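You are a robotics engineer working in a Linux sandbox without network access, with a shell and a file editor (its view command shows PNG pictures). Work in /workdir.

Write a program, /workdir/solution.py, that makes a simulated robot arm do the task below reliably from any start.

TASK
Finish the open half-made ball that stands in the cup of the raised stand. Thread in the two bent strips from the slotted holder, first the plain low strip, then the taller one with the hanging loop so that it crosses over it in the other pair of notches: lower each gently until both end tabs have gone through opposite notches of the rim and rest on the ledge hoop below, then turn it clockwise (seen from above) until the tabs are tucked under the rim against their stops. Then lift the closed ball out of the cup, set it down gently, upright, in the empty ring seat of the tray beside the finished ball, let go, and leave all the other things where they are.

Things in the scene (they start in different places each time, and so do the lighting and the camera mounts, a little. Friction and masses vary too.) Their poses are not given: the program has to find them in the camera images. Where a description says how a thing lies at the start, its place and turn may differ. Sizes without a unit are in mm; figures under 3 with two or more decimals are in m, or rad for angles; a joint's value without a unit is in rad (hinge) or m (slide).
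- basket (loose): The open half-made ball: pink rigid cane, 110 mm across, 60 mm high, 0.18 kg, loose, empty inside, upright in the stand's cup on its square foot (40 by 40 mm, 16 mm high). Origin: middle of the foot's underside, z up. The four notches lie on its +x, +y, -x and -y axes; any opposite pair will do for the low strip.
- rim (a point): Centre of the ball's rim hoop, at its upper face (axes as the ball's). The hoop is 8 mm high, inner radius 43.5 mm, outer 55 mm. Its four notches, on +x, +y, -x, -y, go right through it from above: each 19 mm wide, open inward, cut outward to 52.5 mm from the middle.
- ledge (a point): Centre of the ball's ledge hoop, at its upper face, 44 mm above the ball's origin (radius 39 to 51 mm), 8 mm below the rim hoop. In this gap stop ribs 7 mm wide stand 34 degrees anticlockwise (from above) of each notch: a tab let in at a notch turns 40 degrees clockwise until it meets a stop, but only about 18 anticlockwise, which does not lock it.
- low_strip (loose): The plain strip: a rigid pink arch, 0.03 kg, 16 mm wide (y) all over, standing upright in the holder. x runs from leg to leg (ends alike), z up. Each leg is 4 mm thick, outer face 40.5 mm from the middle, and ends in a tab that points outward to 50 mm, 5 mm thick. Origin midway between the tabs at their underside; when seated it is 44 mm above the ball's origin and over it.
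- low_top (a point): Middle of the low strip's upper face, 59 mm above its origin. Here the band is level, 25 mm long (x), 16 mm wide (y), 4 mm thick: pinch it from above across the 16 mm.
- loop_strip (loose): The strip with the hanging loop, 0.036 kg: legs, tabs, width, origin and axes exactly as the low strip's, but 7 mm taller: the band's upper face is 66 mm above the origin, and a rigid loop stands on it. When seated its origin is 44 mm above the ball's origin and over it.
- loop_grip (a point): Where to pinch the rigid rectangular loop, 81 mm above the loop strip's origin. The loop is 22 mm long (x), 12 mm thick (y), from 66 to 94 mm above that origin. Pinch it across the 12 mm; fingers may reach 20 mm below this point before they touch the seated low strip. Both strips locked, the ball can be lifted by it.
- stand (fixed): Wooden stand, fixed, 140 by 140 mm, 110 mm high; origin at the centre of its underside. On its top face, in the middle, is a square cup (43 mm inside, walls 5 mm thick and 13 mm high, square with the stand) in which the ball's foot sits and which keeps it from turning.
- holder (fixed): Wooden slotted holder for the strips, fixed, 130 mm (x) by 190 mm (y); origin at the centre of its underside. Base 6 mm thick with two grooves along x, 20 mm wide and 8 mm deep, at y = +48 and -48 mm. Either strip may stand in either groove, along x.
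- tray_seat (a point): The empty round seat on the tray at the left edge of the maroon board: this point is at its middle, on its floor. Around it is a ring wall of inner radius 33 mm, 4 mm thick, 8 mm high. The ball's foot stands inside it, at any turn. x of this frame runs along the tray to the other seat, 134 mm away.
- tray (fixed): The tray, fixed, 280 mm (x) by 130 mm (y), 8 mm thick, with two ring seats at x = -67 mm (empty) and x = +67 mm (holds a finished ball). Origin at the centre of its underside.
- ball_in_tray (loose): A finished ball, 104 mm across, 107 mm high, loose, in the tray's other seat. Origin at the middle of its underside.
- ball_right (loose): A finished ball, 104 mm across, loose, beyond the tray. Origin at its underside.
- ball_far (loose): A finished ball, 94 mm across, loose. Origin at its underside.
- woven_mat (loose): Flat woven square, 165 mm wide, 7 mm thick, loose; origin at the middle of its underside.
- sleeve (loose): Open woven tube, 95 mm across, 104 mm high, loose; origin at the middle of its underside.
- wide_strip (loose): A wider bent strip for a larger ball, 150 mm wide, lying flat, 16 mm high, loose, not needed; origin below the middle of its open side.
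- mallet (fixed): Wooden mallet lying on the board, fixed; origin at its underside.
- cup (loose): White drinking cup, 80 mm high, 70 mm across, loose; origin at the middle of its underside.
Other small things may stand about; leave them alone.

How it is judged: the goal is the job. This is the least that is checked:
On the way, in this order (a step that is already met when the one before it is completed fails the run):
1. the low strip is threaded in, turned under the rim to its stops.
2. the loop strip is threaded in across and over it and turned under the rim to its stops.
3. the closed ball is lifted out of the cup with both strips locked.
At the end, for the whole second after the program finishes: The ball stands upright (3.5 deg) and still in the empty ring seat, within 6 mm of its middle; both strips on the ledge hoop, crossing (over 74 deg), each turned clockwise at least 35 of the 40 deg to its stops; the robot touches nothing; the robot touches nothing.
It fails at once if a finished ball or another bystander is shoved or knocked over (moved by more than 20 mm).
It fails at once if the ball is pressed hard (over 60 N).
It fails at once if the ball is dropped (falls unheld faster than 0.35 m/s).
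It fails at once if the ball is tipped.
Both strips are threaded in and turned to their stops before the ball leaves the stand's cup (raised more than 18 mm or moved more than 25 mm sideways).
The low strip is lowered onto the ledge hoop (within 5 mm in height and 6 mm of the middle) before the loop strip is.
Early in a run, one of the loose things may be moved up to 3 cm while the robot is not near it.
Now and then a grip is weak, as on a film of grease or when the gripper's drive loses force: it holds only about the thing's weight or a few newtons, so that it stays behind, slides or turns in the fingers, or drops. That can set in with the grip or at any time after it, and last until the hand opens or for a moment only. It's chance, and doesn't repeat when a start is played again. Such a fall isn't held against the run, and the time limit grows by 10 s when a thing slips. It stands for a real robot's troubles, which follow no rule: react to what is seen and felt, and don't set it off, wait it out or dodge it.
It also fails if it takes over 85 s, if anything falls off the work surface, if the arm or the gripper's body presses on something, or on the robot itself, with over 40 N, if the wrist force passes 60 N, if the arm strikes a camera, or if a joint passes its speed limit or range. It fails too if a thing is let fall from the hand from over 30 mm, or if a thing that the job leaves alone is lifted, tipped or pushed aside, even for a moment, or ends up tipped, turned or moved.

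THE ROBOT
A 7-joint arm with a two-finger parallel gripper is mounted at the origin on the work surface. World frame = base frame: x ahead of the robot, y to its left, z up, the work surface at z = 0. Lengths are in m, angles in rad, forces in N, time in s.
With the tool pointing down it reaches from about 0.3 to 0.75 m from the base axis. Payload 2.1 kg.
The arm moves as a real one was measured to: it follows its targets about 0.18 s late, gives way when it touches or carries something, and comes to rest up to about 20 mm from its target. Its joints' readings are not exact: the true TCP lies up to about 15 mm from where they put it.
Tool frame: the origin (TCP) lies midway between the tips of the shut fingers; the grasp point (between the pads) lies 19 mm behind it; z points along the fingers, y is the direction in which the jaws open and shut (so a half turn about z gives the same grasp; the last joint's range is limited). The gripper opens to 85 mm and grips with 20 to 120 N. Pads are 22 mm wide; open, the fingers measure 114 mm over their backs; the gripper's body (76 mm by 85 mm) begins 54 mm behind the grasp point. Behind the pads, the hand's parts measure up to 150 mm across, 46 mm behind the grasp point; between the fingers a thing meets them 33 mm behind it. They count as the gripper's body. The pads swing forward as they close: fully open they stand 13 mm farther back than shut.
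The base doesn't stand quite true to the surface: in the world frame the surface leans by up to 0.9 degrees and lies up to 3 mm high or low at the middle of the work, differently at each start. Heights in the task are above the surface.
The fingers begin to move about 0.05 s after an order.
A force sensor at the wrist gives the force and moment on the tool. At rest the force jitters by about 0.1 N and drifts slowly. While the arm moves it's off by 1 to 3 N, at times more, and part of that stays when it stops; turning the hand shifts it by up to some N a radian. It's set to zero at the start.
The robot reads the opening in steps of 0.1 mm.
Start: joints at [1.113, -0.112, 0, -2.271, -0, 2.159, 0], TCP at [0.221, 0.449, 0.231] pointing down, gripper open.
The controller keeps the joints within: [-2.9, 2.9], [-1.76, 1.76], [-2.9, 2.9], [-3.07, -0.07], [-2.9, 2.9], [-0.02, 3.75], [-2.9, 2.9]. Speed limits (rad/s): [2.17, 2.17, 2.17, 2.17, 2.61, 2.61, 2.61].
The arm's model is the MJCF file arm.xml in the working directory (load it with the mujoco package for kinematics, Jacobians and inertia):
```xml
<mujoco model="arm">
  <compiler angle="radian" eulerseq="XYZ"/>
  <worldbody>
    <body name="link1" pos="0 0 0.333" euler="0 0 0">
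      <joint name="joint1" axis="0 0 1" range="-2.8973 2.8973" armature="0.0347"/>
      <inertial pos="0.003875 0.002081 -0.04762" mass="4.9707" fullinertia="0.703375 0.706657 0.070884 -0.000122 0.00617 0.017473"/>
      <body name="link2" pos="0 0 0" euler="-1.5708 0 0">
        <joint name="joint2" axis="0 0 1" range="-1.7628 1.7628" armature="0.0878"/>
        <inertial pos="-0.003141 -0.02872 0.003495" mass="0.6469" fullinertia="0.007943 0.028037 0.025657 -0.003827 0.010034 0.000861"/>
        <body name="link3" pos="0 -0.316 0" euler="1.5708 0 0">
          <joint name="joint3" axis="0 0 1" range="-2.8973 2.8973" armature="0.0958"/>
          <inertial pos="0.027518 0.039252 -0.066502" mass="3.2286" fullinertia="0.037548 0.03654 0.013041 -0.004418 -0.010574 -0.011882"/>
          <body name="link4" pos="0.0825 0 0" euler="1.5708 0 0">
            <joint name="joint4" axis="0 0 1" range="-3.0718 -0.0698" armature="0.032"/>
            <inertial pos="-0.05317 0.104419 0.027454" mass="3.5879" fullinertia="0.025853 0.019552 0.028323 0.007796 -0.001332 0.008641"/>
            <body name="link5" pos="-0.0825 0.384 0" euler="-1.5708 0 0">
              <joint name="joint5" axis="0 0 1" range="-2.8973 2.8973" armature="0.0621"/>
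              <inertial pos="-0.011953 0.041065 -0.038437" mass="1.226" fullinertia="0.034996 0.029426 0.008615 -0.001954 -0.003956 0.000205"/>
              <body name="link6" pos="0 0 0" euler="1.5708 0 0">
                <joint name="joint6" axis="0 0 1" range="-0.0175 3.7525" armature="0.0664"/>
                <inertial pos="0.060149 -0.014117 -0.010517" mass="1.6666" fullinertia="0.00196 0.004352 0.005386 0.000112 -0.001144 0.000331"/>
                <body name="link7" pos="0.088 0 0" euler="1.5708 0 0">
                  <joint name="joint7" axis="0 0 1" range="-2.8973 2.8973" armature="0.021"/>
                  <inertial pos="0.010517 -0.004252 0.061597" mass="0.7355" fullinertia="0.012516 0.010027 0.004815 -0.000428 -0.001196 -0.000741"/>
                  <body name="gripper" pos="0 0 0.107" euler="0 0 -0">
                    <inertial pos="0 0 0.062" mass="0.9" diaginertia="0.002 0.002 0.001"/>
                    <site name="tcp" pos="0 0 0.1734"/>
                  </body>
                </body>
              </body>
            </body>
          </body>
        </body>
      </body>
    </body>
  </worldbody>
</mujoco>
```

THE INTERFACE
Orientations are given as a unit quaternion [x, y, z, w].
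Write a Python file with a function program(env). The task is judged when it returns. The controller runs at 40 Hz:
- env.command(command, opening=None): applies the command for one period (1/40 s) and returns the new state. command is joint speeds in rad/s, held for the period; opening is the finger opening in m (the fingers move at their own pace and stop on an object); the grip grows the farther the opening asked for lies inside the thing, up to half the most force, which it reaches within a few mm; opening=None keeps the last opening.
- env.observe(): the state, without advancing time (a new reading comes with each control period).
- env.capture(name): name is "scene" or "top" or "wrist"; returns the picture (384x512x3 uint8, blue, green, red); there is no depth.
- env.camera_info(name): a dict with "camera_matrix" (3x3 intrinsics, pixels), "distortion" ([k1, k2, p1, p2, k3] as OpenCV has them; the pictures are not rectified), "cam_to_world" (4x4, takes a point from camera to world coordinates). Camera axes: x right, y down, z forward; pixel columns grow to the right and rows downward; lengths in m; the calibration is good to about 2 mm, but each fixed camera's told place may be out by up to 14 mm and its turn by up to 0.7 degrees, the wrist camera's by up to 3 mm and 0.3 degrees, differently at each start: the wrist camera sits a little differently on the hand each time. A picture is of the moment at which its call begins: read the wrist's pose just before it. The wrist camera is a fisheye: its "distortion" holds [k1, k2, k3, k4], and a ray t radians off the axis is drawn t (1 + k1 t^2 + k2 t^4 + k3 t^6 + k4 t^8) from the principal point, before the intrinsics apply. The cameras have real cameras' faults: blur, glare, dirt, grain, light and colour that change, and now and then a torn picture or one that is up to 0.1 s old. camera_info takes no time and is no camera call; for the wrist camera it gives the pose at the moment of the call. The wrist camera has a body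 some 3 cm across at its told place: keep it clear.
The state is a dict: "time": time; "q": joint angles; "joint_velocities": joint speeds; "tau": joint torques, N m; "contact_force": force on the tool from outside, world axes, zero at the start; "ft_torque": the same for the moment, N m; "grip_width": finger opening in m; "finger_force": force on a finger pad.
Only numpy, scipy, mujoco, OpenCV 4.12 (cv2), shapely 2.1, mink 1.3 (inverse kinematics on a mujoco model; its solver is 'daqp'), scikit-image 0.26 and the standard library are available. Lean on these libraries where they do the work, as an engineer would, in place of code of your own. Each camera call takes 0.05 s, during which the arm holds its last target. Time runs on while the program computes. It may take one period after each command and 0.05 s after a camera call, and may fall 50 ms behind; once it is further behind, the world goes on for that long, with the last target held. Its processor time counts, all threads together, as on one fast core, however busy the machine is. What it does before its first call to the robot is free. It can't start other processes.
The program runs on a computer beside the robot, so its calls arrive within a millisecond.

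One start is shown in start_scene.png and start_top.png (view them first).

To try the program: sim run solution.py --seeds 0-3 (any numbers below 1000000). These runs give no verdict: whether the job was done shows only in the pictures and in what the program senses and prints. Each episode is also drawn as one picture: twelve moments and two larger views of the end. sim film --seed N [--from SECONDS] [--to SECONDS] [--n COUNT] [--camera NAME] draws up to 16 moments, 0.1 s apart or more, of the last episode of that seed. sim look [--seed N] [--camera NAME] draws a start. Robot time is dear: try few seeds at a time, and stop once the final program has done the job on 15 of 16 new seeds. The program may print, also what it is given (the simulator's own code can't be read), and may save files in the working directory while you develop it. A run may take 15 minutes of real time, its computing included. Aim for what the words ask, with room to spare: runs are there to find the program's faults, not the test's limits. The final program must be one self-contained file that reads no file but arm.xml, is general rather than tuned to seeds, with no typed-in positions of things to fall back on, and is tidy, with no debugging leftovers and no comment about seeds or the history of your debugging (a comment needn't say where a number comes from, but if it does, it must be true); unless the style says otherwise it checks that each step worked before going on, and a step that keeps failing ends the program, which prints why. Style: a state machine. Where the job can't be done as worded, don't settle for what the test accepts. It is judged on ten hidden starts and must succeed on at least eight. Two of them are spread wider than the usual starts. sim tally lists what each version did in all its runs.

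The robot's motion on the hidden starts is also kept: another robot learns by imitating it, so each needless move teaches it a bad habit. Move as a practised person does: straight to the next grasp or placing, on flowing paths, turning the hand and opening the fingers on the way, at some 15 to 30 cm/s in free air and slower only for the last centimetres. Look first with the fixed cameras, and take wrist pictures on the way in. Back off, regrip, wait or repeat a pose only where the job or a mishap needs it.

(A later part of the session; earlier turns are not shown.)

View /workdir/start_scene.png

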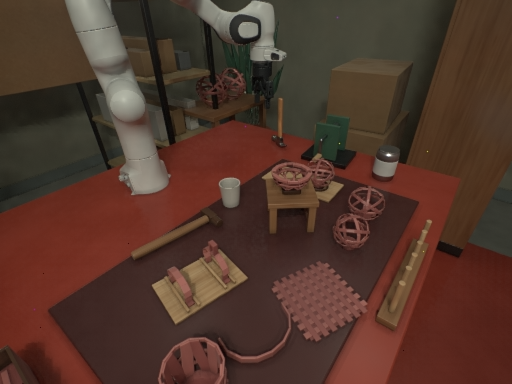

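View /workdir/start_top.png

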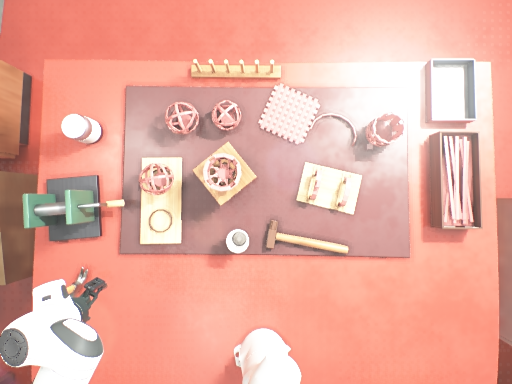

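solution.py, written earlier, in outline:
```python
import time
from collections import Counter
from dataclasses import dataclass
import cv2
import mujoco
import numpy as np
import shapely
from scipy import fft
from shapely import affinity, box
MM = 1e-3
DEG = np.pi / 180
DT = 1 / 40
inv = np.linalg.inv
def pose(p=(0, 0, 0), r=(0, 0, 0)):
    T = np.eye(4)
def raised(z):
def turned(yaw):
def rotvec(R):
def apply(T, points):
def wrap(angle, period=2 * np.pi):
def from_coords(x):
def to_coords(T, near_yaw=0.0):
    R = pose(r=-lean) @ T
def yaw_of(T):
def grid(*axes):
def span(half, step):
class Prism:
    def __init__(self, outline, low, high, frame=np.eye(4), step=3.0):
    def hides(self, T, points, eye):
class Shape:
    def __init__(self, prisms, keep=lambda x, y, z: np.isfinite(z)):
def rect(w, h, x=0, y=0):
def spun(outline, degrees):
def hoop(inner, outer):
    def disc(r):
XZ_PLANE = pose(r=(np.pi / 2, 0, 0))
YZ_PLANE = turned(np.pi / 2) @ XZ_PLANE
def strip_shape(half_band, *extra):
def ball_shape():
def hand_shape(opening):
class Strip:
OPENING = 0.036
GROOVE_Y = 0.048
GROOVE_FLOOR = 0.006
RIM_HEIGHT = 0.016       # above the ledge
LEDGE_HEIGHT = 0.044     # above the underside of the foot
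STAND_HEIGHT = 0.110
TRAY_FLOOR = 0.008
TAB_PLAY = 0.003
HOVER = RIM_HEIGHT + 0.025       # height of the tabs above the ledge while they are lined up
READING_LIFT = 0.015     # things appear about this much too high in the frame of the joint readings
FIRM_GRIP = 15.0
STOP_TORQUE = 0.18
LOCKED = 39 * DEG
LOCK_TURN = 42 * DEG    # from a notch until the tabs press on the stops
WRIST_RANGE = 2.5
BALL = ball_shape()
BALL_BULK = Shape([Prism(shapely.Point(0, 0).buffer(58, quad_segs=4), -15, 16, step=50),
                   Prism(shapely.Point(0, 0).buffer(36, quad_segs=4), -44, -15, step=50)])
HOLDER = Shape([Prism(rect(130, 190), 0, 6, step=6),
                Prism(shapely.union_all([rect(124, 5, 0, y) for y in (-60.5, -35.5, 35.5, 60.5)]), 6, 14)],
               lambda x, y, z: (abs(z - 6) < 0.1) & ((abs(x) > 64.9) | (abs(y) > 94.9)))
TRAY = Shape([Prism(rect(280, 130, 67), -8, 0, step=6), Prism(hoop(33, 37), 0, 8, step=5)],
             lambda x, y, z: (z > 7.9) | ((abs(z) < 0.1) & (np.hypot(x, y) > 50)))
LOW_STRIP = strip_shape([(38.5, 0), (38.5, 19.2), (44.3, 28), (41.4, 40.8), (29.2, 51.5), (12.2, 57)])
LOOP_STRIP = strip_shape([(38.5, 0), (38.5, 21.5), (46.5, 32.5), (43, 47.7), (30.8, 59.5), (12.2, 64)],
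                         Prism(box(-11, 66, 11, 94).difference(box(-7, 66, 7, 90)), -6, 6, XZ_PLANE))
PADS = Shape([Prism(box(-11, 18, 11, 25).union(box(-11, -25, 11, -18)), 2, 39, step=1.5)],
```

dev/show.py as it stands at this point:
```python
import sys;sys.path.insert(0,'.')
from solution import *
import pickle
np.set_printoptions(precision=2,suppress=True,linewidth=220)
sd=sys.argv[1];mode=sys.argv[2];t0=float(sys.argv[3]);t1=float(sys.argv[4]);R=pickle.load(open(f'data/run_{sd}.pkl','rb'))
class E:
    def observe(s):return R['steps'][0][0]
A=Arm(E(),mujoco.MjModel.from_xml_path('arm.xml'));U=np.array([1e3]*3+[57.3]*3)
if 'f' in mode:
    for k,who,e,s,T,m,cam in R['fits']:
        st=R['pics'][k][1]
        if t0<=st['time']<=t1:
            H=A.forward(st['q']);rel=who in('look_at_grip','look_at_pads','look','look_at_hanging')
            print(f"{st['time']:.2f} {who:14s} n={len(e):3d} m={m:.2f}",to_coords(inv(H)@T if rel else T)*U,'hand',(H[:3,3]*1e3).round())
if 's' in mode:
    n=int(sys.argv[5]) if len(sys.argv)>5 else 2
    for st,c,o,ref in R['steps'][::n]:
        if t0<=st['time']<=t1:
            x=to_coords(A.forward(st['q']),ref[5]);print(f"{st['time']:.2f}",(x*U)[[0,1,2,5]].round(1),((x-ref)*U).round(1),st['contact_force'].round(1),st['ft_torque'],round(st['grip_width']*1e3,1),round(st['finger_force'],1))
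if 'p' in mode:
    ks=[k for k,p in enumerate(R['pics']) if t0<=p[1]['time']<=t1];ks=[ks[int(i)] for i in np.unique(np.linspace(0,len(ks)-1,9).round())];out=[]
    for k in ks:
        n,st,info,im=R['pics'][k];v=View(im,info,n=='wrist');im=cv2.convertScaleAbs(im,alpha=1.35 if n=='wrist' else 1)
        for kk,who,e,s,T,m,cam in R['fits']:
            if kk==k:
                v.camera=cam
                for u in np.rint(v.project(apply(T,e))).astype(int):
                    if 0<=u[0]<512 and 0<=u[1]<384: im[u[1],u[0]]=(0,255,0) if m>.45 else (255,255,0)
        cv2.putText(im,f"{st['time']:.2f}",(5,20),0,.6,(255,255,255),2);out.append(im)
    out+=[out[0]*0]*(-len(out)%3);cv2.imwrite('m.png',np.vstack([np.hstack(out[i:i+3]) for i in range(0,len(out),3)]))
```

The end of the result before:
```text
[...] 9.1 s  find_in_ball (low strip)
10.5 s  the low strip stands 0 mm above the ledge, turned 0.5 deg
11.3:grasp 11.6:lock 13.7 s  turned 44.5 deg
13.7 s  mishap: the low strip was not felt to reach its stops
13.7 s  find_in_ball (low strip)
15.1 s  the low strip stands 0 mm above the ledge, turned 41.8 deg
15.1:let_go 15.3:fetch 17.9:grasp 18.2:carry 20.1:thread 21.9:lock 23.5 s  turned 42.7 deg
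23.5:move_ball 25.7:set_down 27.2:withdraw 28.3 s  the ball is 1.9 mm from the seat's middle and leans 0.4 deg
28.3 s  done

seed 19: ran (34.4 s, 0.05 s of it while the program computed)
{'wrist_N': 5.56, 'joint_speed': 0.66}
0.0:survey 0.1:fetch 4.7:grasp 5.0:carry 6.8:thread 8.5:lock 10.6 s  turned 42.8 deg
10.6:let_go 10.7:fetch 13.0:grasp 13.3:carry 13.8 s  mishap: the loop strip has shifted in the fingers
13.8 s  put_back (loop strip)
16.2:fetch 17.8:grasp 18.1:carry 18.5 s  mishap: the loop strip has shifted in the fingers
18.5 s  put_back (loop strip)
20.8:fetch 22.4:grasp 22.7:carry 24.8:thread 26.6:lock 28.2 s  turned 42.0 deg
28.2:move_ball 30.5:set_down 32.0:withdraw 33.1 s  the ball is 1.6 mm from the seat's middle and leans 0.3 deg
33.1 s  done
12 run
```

```bash
cd /workdir; cat > dev/strip.py <<'E'
import sys;sys.path.insert(0,'.')
from solution import *
import pickle
rows=[]
for a in sys.argv[1:]:
    sd,t0=a.split(':');R=pickle.load(open(f'data/run_{sd}.pkl','rb'));ks=[k for k,p in enumerate(R['pics']) if p[1]['time']>=float(t0)][:9];out=[]
    for k in ks:
        n,st,info,im=R['pics'][k];v=View(im,info,True);o=np.array([195,115]);im=cv2.convertScaleAbs(cv2.resize(im[115:345,195:290],None,fx=1.9,fy=1.9,interpolation=cv2.INTER_CUBIC),alpha=1.35)
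        F=[f for f in R['fits'] if f[0]==k and f[1]=='look_at_grip']
        for i,(kk,who,e,s,T,m,cam) in enumerate(F):
            v.camera=cam
            for u in np.rint((v.project(apply(T,e))-o+.5)*1.9-.5).astype(int): cv2.circle(im,(int(u[0]),int(u[1])),0,[(0,255,0),(255,0,0)][i],-1)
            cv2.putText(im,f"{m:.2f}",(2,40+20*i),0,.5,[(0,255,0),(255,0,0)][i],1)
        cv2.putText(im,f"{sd}:{st['time']:.2f} {st['grip_width']*1e3:.1f} {st['finger_force']:.0f}",(2,15),0,.5,(0,0,0),2);out.append(im)
    rows.append(np.hstack(out+[out[0]*0]*(9-len(out))))
cv2.imwrite('m.png',np.vstack(rows))
E
python dev/strip.py 17:14.9 18:7.0 19:13.2; cp m.png m2.png;  python dev/strip.py 0:4.6 11:13.0 15:4.8; python dev/show.py 18 s 4.7 14 6;  python dev/show.py 11 s 13.1 16.2 4
```

View /workdir/m.png

View /workdir/m2.png

```text
4.83 [ 543.8 -232.6   70.6  -23.1] [-0.1 -0.2 -0.4 -0.1  0.   0. ] [ 0.4 -0.  -0.1] [ 0.03  0.11 -0.  ] 19.0 0.0
4.98 [ 544.1 -232.5   71.3  -23.1] [ 0.2 -0.1  0.2 -0.1 -0.  -0. ] [ 0.2  0.  -0.7] [ 0.05  0.17 -0.01] 13.9 58.5
5.13 [ 543.9 -232.4   72.7  -23.1] [ 0.   0.  -0.1 -0.1  0.  -0. ] [-0.1 -0.1 -1.3] [ 0.    0.15 -0.  ] 13.9 58.5
5.33 [ 542.6 -231.6  100.   -23.1] [-0.3  0.8 -1.4 -0.   0.   0. ] [ 0.  -0.  -1.6] [ 0.03  0.21 -0.  ] 13.9 58.5
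5.53 [ 540.6 -231.3  151.3  -23.1] [-0.8  1.  -0.6  0.   0.   0. ] [ 0.1  0.9 -0.6] [ 0.02  0.19 -0.  ] 13.9 58.5
5.73 [ 539.  -231.2  202.7  -22.9] [-0.9  0.6 -0.2  0.  -0.   0.1] [ 0.6 -1.4 -0.9] [-0.04  0.21 -0.02] 13.9 58.5
5.93 [ 538.  -225.7  249.8  -20. ] [-0.7  0.4 -1.2  0.1  0.   0. ] [ 0.  -0.8  1.4] [-0.12  0.14 -0.05] 13.9 58.5
6.13 [ 538.8 -209.1  269.5  -11.3] [-0.3  0.2  0.4  0.2  0.  -0. ] [-0.6 -1.4  0.3] [-0.14  0.16 -0.03] 13.9 58.5
6.33 [ 540.4 -183.3  268.4    1.1] [ 0.2 -0.6  0.2  0.1  0.  -0. ] [-1.7 -0.2 -0.1] [-0.06  0.11 -0.  ] 13.9 58.5
6.53 [ 541.6 -157.1  268.2   14.2] [ 0.4 -0.5 -0.4  0.1  0.1 -0. ] [ 0.1 -0.8 -0.5] [-0.06  0.12  0.01] 15.9 2.7
6.73 [ 543.  -131.6  268.9   27.3] [ 0.1 -0.4  0.2  0.   0.   0. ] [ 0.5 -0.6 -0.9] [-0.08  0.1   0.02] 13.8 58.5
6.93 [ 544.4 -106.4  269.2   40.3] [-0.1 -0.6  0.2  0.   0.  -0. ] [ 0.  -0.9 -0.5] [-0.08  0.1   0.02] 13.8 58.5
7.13 [546.  -82.1 268.9  52.6] [-0.  -0.5 -0.3  0.   0.  -0. ] [-0.2  0.9 -0.4] [0.01 0.08 0.01] 13.8 58.5
7.33 [546.9 -66.4 265.   60.3] [-0.  -0.3  0.1  0.   0.  -0.1] [ 0.3 -0.2 -0.8] [0.01 0.05 0.03] 13.8 58.5
7.53 [546.7 -61.6 259.8  62.6] [-0.3 -0.3  0.6 -0.  -0.  -0. ] [-0.2 -0.  -0.3] [0.01 0.07 0.01] 13.8 58.5
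7.78 [546.8 -59.8 251.9  62.8] [-0.  -0.5  0.1 -0.2  0.   0. ] [ 0.4  0.1 -0.2] [-0.03  0.07  0.01] 13.8 58.5
7.98 [547.  -58.2 244.7  62.9] [ 0.1 -0.2 -0.  -0.2  0.   0. ] [ 0.2  0.2 -0.7] [0.01 0.08 0.  ] 13.8 58.5
8.13 [547.  -57.9 240.6  63. ] [ 0.1  0.2  0.2 -0.1 -0.   0.1] [-0.2 -0.  -0.4] [-0.03  0.07 -0.  ] 13.8 58.5
8.28 [547.  -57.8 239.1  63. ] [-0.   0.3  0.  -0.1 -0.   0.1] [ 0.1  0.2 -0.1] [-0.03  0.08 -0.01] 13.8 58.5
8.43 [547.  -58.  236.9  63. ] [-0.1  0.2  0.  -0.   0.   0. ] [ 0.3 -0.2 -0.2] [-0.01  0.06 -0.01] 13.8 58.5
8.58 [547.3 -58.  233.6  63. ] [ 0.1  0.2  0.  -0.   0.   0. ] [ 0.2 -0.  -0. ] [-0.03  0.08  0.01] 13.8 58.5
8.73 [547.4 -58.1 229.8  63. ] [ 0.1  0.1 -0.  -0.   0.   0. ] [ 0.1 -0.4 -0.4] [-0.03  0.06 -0.  ] 13.8 58.5
8.88 [547.5 -58.3 226.   63. ] [ 0.   0.1 -0.  -0.   0.   0. ] [ 0.4 -0.4 -0.9] [-0.03  0.07  0.01] 13.8 58.5
9.03 [547.7 -58.3 222.4  63. ] [ 0.1  0.1  0.1 -0.  -0.   0. ] [-0.3  0.1  0.7] [-0.08  0.13 -0.01] 13.8 58.6
9.18 [547.9 -58.4 221.7  63. ] [ 0.  -0.1 -0.3 -0.  -0.  -0. ] [-0.1 -0.1 -0.2] [-0.02  0.11  0.01] 23.4 0.0
9.33 [547.8 -58.4 221.9  63. ] [-0.  -0.1 -0.2 -0.  -0.  -0. ] [ 0.4 -0.1 -0.6] [-0.05  0.08  0.  ] 36.0 0.0
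9.48 [547.  -58.2 233.5  62.9] [-0.4 -0.  -0.6  0.  -0.1 -0.1] [-0.4  0.3 -0.1] [-0.02  0.07  0.01] 36.0 0.0
9.63 [545.6 -58.1 251.7  62.9] [-1.  -0.2 -0.2  0.   0.  -0.1] [0.4 0.1 0.2] [-0.03  0.09 -0.02] 36.0 0.0
9.78 [545.3 -58.3 262.2  62.9] [-0.6 -0.2  0.6  0.  -0.  -0. ] [-0.1  0.3  0.8] [-0.03  0.09 -0.  ] 36.0 0.0
9.93 [545.2 -58.9 262.3  62.9] [-0.4 -0.5  0.6  0.   0.  -0.1] [ 0.  -0.1  0.4] [-0.03  0.08  0.  ] 36.0 0.0
10.08 [545.2 -58.9 262.2  62.9] [-0.4 -0.5  0.5  0.   0.  -0.1] [-0.1 -0.2  0.3] [-0.02  0.08  0.02] 36.0 0.0
10.28 [545.2 -58.9 261.5  62.9] [-0.4 -0.5 -0.2  0.   0.1 -0.1] [-0.  -0.2 -0.2] [-0.04  0.06  0.  ] 36.0 0.0
10.43 [545.4 -59.  261.7  62.9] [-0.2 -0.5 -0.   0.   0.  -0.1] [0.  0.  0.1] [-0.02  0.06 -0.02] 36.0 0.0
10.58 [545.5 -59.  261.7  62.9] [-0.1 -0.5  0.   0.   0.  -0.1] [-0.2  0.1 -0.2] [-0.03  0.12  0.  ] 36.0 0.0
10.73 [547.6 -58.6 262.   62.9] [ 1.4 -0.3  0.3 -0.1 -0.2 -0. ] [ 0.2 -0.1 -0.2] [-0.04  0.03  0.01] 36.0 0.0
10.88 [547.6 -57.6 258.6  62.9] [ 0.5  0.6 -0.7 -0.   0.   0. ] [ 0.5 -0.2  1.9] [-0.01  0.06  0.01] 36.0 0.0
11.03 [548.6 -58.1 241.8  62.9] [ 0.4 -0.   0.5 -0.   0.1  0. ] [ 1.1 -0.5 -0.6] [-0.07  0.07  0.  ] 36.0 0.0
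11.18 [550.3 -58.4 223.4  62.9] [ 1.4 -0.4  1.  -0.  -0.1  0. ] [ 0.3 -1.3 -1. ] [-0.07  0.05  0.  ] 36.0 0.0
11.33 [549.5 -58.3 217.6  62.9] [ 0.5 -0.4 -0.7 -0.  -0.  -0. ] [ 0.1 -0.2  0. ] [-0.04  0.03 -0.01] 36.0 0.0
11.48 [549.1 -58.3 217.6  62.9] [ 0.1 -0.3 -0.7 -0.   0.  -0. ] [ 0.1 -0.   0.1] [-0.05  0.04  0.01] 19.0 0.0
11.63 [549.3 -58.3 218.5  62.9] [ 0.3 -0.4  0.2 -0.  -0.1 -0. ] [ 0.2 -0.2  0.4] [-0.08  0.01  0.01] 14.0 58.4
11.78 [548.9 -58.3 218.6  62.8] [-0.1 -0.3 -0.2 -0.  -0.   0.1] [-0.1 -0.1 -0.3] [-0.06  0.08  0.03] 14.8 30.3
11.93 [548.8 -58.2 218.7  59.9] [-0.2 -0.3 -0.6 -0.  -0.   0.3] [-0.4  0.7 -1.1] [-0.05  0.06  0.04] 15.5 13.2
12.08 [548.8 -58.2 218.7  52.1] [-0.2 -0.3 -0.6 -0.  -0.   0.2] [ 0.4 -0.2 -0.1] [-0.05  0.08  0.  ] 15.5 13.1
12.23 [548.8 -58.2 218.8  43.6] [-0.2 -0.3 -0.6 -0.  -0.   0.2] [ 0.1 -0.4 -0.3] [-0.06  0.08  0.01] 15.5 13.1
12.38 [548.8 -58.2 218.8  34.9] [-0.1 -0.3 -0.5 -0.  -0.   0.2] [-0.3  0.2 -0.6] [-0.04  0.1   0.  ] 15.5 13.1
12.53 [548.8 -58.2 218.8  27.2] [-0.1 -0.3 -0.5 -0.  -0.   0.1] [ 0.1 -0.1 -1.1] [-0.05  0.09 -0.02] 15.5 13.1
12.68 [548.8 -58.1 218.8  24.1] [-0.1 -0.3 -0.5 -0.  -0.   0.1] [ 0.1 -0.3 -0.5] [-0.12  0.06  0.01] 15.5 13.0
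12.83 [548.8 -58.1 218.8  22.6] [-0.1 -0.3 -0.5 -0.  -0.   0.2] [ 0.7 -0.5 -0.4] [-0.09  0.08  0.02] 15.5 13.0
12.98 [548.8 -58.1 218.8  21. ] [-0.1 -0.3 -0.5 -0.  -0.   0.2] [ 0.2 -0.2  0. ] [-0.1   0.09  0.01] 15.5 13.0
13.13 [548.8 -58.1 218.8  19.3] [-0.1 -0.3 -0.5 -0.  -0.   0.2] [ 0.2 -0.4 -0. ] [-0.15  0.06  0.  ] 15.5 12.8
13.28 [548.8 -58.1 218.9  17.7] [-0.1 -0.3 -0.5 -0.  -0.   0.2] [ 0.4 -0.5  0.1] [-0.11  0.04  0.03] 15.5 12.4
13.43 [548.8 -58.1 218.9  16. ] [-0.1 -0.3 -0.4 -0.  -0.   0.2] [ 0.9 -0.  -0.2] [-0.05  0.01  0.1 ] 15.5 12.7
13.58 [548.8 -58.1 218.9  14.6] [-0.1 -0.3 -0.4 -0.  -0.   0.4] [0.8 0.1 0.2] [ 0.01 -0.01  0.22] 15.5 15.6
13.78 [548.8 -58.1 218.9  14.2] [ 0.   0.1  0.   0.   0.  -0.8] [-0.2 -0.2 -0.1] [-0.03  0.16 -0.  ] 18.2 0.0
13.93 [548.8 -58.1 218.9  15.1] [ 0.   0.1  0.   0.  -0.   0.2] [ 0.1  0.1 -0.1] [-0.02  0.12 -0.01] 35.9 0.0
13.12 [ 436.  -342.    90.6  -31.7] [ 0.1 -0.4 -0.5  0.  -0.1  0. ] [-0.2  0.4 -0.2] [0.06 0.11 0.01] 36.0 0.0
13.22 [ 435.8 -342.    90.4  -31.7] [-0.1 -0.3 -0.6  0.  -0.   0. ] [-0.3  0.4  0.1] [ 0.06  0.13 -0.01] 22.8 0.0
13.32 [ 435.9 -342.1   90.7  -31.7] [ 0.  -0.4 -0.3  0.  -0.1 -0. ] [ 0.2  0.3 -0.1] [ 0.04  0.1  -0.  ] 10.8 58.4
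13.43 [ 435.9 -342.1   91.   -31.7] [ 0.  -0.4 -0.  -0.  -0.1 -0. ] [ 0.1  0.2 -0.3] [0.04 0.11 0.01] 10.8 58.4
13.53 [ 435.8 -342.    91.   -31.7] [-0.1 -0.4 -0.1  0.  -0.1 -0. ] [-0.3  0.  -0.3] [0.05 0.12 0.01] 10.8 58.4
13.62 [ 435.3 -341.8   93.6  -31.7] [-0.5 -0.2 -0.3  0.   0.  -0. ] [-0.5  0.1 -1.5] [ 0.04  0.13 -0.01] 11.9 8.1
13.72 [ 434.7 -341.4  103.9  -31.7] [-0.8  0.  -0.8 -0.   0.  -0. ] [-0.6  0.2 -1.4] [ 0.05  0.15 -0.01] 11.9 6.9
13.88 [ 434.  -339.9  136.4  -31.8] [-0.9  0.8 -0.5 -0.   0.  -0. ] [ 1.3 -0.  -0.7] [-0.01  0.15 -0.  ] 11.9 6.8
13.97 [ 434.2 -337.9  161.2  -31.8] [-0.3  2.1  0.5 -0.  -0.  -0. ] [1.  0.7 1.3] [ 0.1  0.1 -0. ] 11.9 6.8
14.07 [ 434.1 -338.1  173.9  -31.8] [-0.4  1.7  1.  -0.  -0.  -0. ] [-0.3  0.4  2.7] [ 0.07  0.1  -0.  ] 11.9 6.8
14.18 [ 433.8 -339.5  173.8  -31.9] [-0.9  0.7  0.4  0.   0.1 -0.1] [-0.4  0.   0.8] [ 0.05  0.14 -0.01] 11.9 6.8
14.28 [ 434.  -340.8  166.1  -31.8] [-1.1  0.  -0.5  0.1  0.1 -0.1] [-0.5  0.2  0.7] [0.02 0.15 0.01] 11.9 6.8
14.38 [ 435.6 -341.8  151.6  -31.8] [ 0.  -0.6 -0.5  0.1  0.1 -0. ] [-0.6 -0.5 -1.7] [ 0.05  0.11 -0.01] 11.9 6.8
14.47 [ 437.  -342.6  136.8  -31.7] [ 1.1 -1.1 -0.4  0.   0.  -0. ] [-0.2  0.2 -0. ] [0.03 0.08 0.01] 11.9 6.8
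14.57 [ 437.3 -342.7  124.1  -31.7] [ 1.1 -1.  -0.  -0.   0.  -0. ] [ 0.  -0.4 -1.6] [0.05 0.12 0.01] 11.9 6.8
14.68 [ 436.9 -342.3  120.6  -31.7] [ 0.6 -0.6 -0.5 -0.  -0.  -0. ] [-0.6  0.6  0.4] [0.07 0.15 0.  ] 11.9 6.8
14.78 [ 436.4 -342.   119.9  -31.7] [ 0.2 -0.3 -0.6 -0.   0.  -0. ] [-0.1  0.3  0. ] [0.05 0.12 0.01] 11.9 6.8
14.88 [ 436.  -341.7  119.1  -31.7] [-0.3  0.1 -0.2  0.   0.  -0. ] [-0.3  0.6  0.1] [0.05 0.13 0.  ] 11.9 6.8
14.97 [ 435.9 -341.6  117.8  -31.7] [-0.4  0.1  0.6 -0.  -0.  -0. ] [0.3 0.1 0.2] [ 0.07  0.12 -0.01] 11.9 6.8
15.07 [ 436.1 -341.8  115.4  -31.7] [-0.3  0.   1.  -0.  -0.  -0. ] [-0.3  0.2  0.2] [ 0.05  0.12 -0.01] 11.9 6.8
15.18 [ 436.3 -342.   111.8  -31.7] [-0.1 -0.1  0.7 -0.  -0.  -0. ] [-0.3  0.2 -0.1] [0.06 0.12 0.  ] 11.9 6.8
15.28 [ 436.6 -342.2  107.6  -31.7] [ 0.  -0.2  0.1 -0.  -0.  -0. ] [-0.5 -0.  -0. ] [ 0.05  0.12 -0.01] 11.9 6.8
15.38 [ 436.7 -342.3  103.6  -31.7] [ 0.1 -0.3 -0.4 -0.   0.  -0. ] [-0.3  0.5 -0.4] [0.06 0.1  0.  ] 11.9 6.8
15.47 [ 436.7 -342.3  100.   -31.7] [ 0.  -0.3 -0.5  0.   0.  -0. ] [-0.5 -0.1 -0.4] [ 0.05  0.12 -0.  ] 11.9 6.8
15.57 [ 436.7 -342.3   96.8  -31.7] [-0.1 -0.2 -0.2 -0.   0.  -0. ] [-0.   0.3 -0.2] [ 0.03  0.12 -0.01] 11.9 6.8
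15.68 [ 436.7 -342.3   93.8  -31.7] [-0.1 -0.2  0.2 -0.   0.  -0. ] [-0.   0.3  0. ] [ 0.05  0.13 -0.  ] 11.9 6.8
15.78 [ 436.8 -342.4   90.5  -31.7] [-0.1 -0.2  0.4 -0.  -0.  -0. ] [-0.  -0.3  0.2] [ 0.07  0.13 -0.  ] 11.9 6.9
15.88 [ 438.  -343.1   89.2  -31.7] [ 1.  -0.6  0.3 -0.1 -0.2  0. ] [-0.4  0.2  3. ] [0.19 0.14 0.02] 12.0 3.4
15.97 [ 437.5 -342.5   88.9  -31.7] [ 0.5 -0.  -0.1 -0.1 -0.1  0. ] [-0.1  0.2 -0.1] [ 0.03  0.14 -0.01] 25.2 0.0
16.07 [ 436.6 -341.8   88.5  -31.7] [-0.5  0.7 -0.5  0.1  0.1  0. ] [-0.4  0.3 -0.3] [0.06 0.14 0.  ] 35.9 0.0
16.18 [ 436.9 -342.1   93.1  -31.7] [-0.1  0.4 -0.2 -0.  -0.   0. ] [ 0.3  0.4 -1.2] [0.07 0.15 0.01] 36.0 0.0
```

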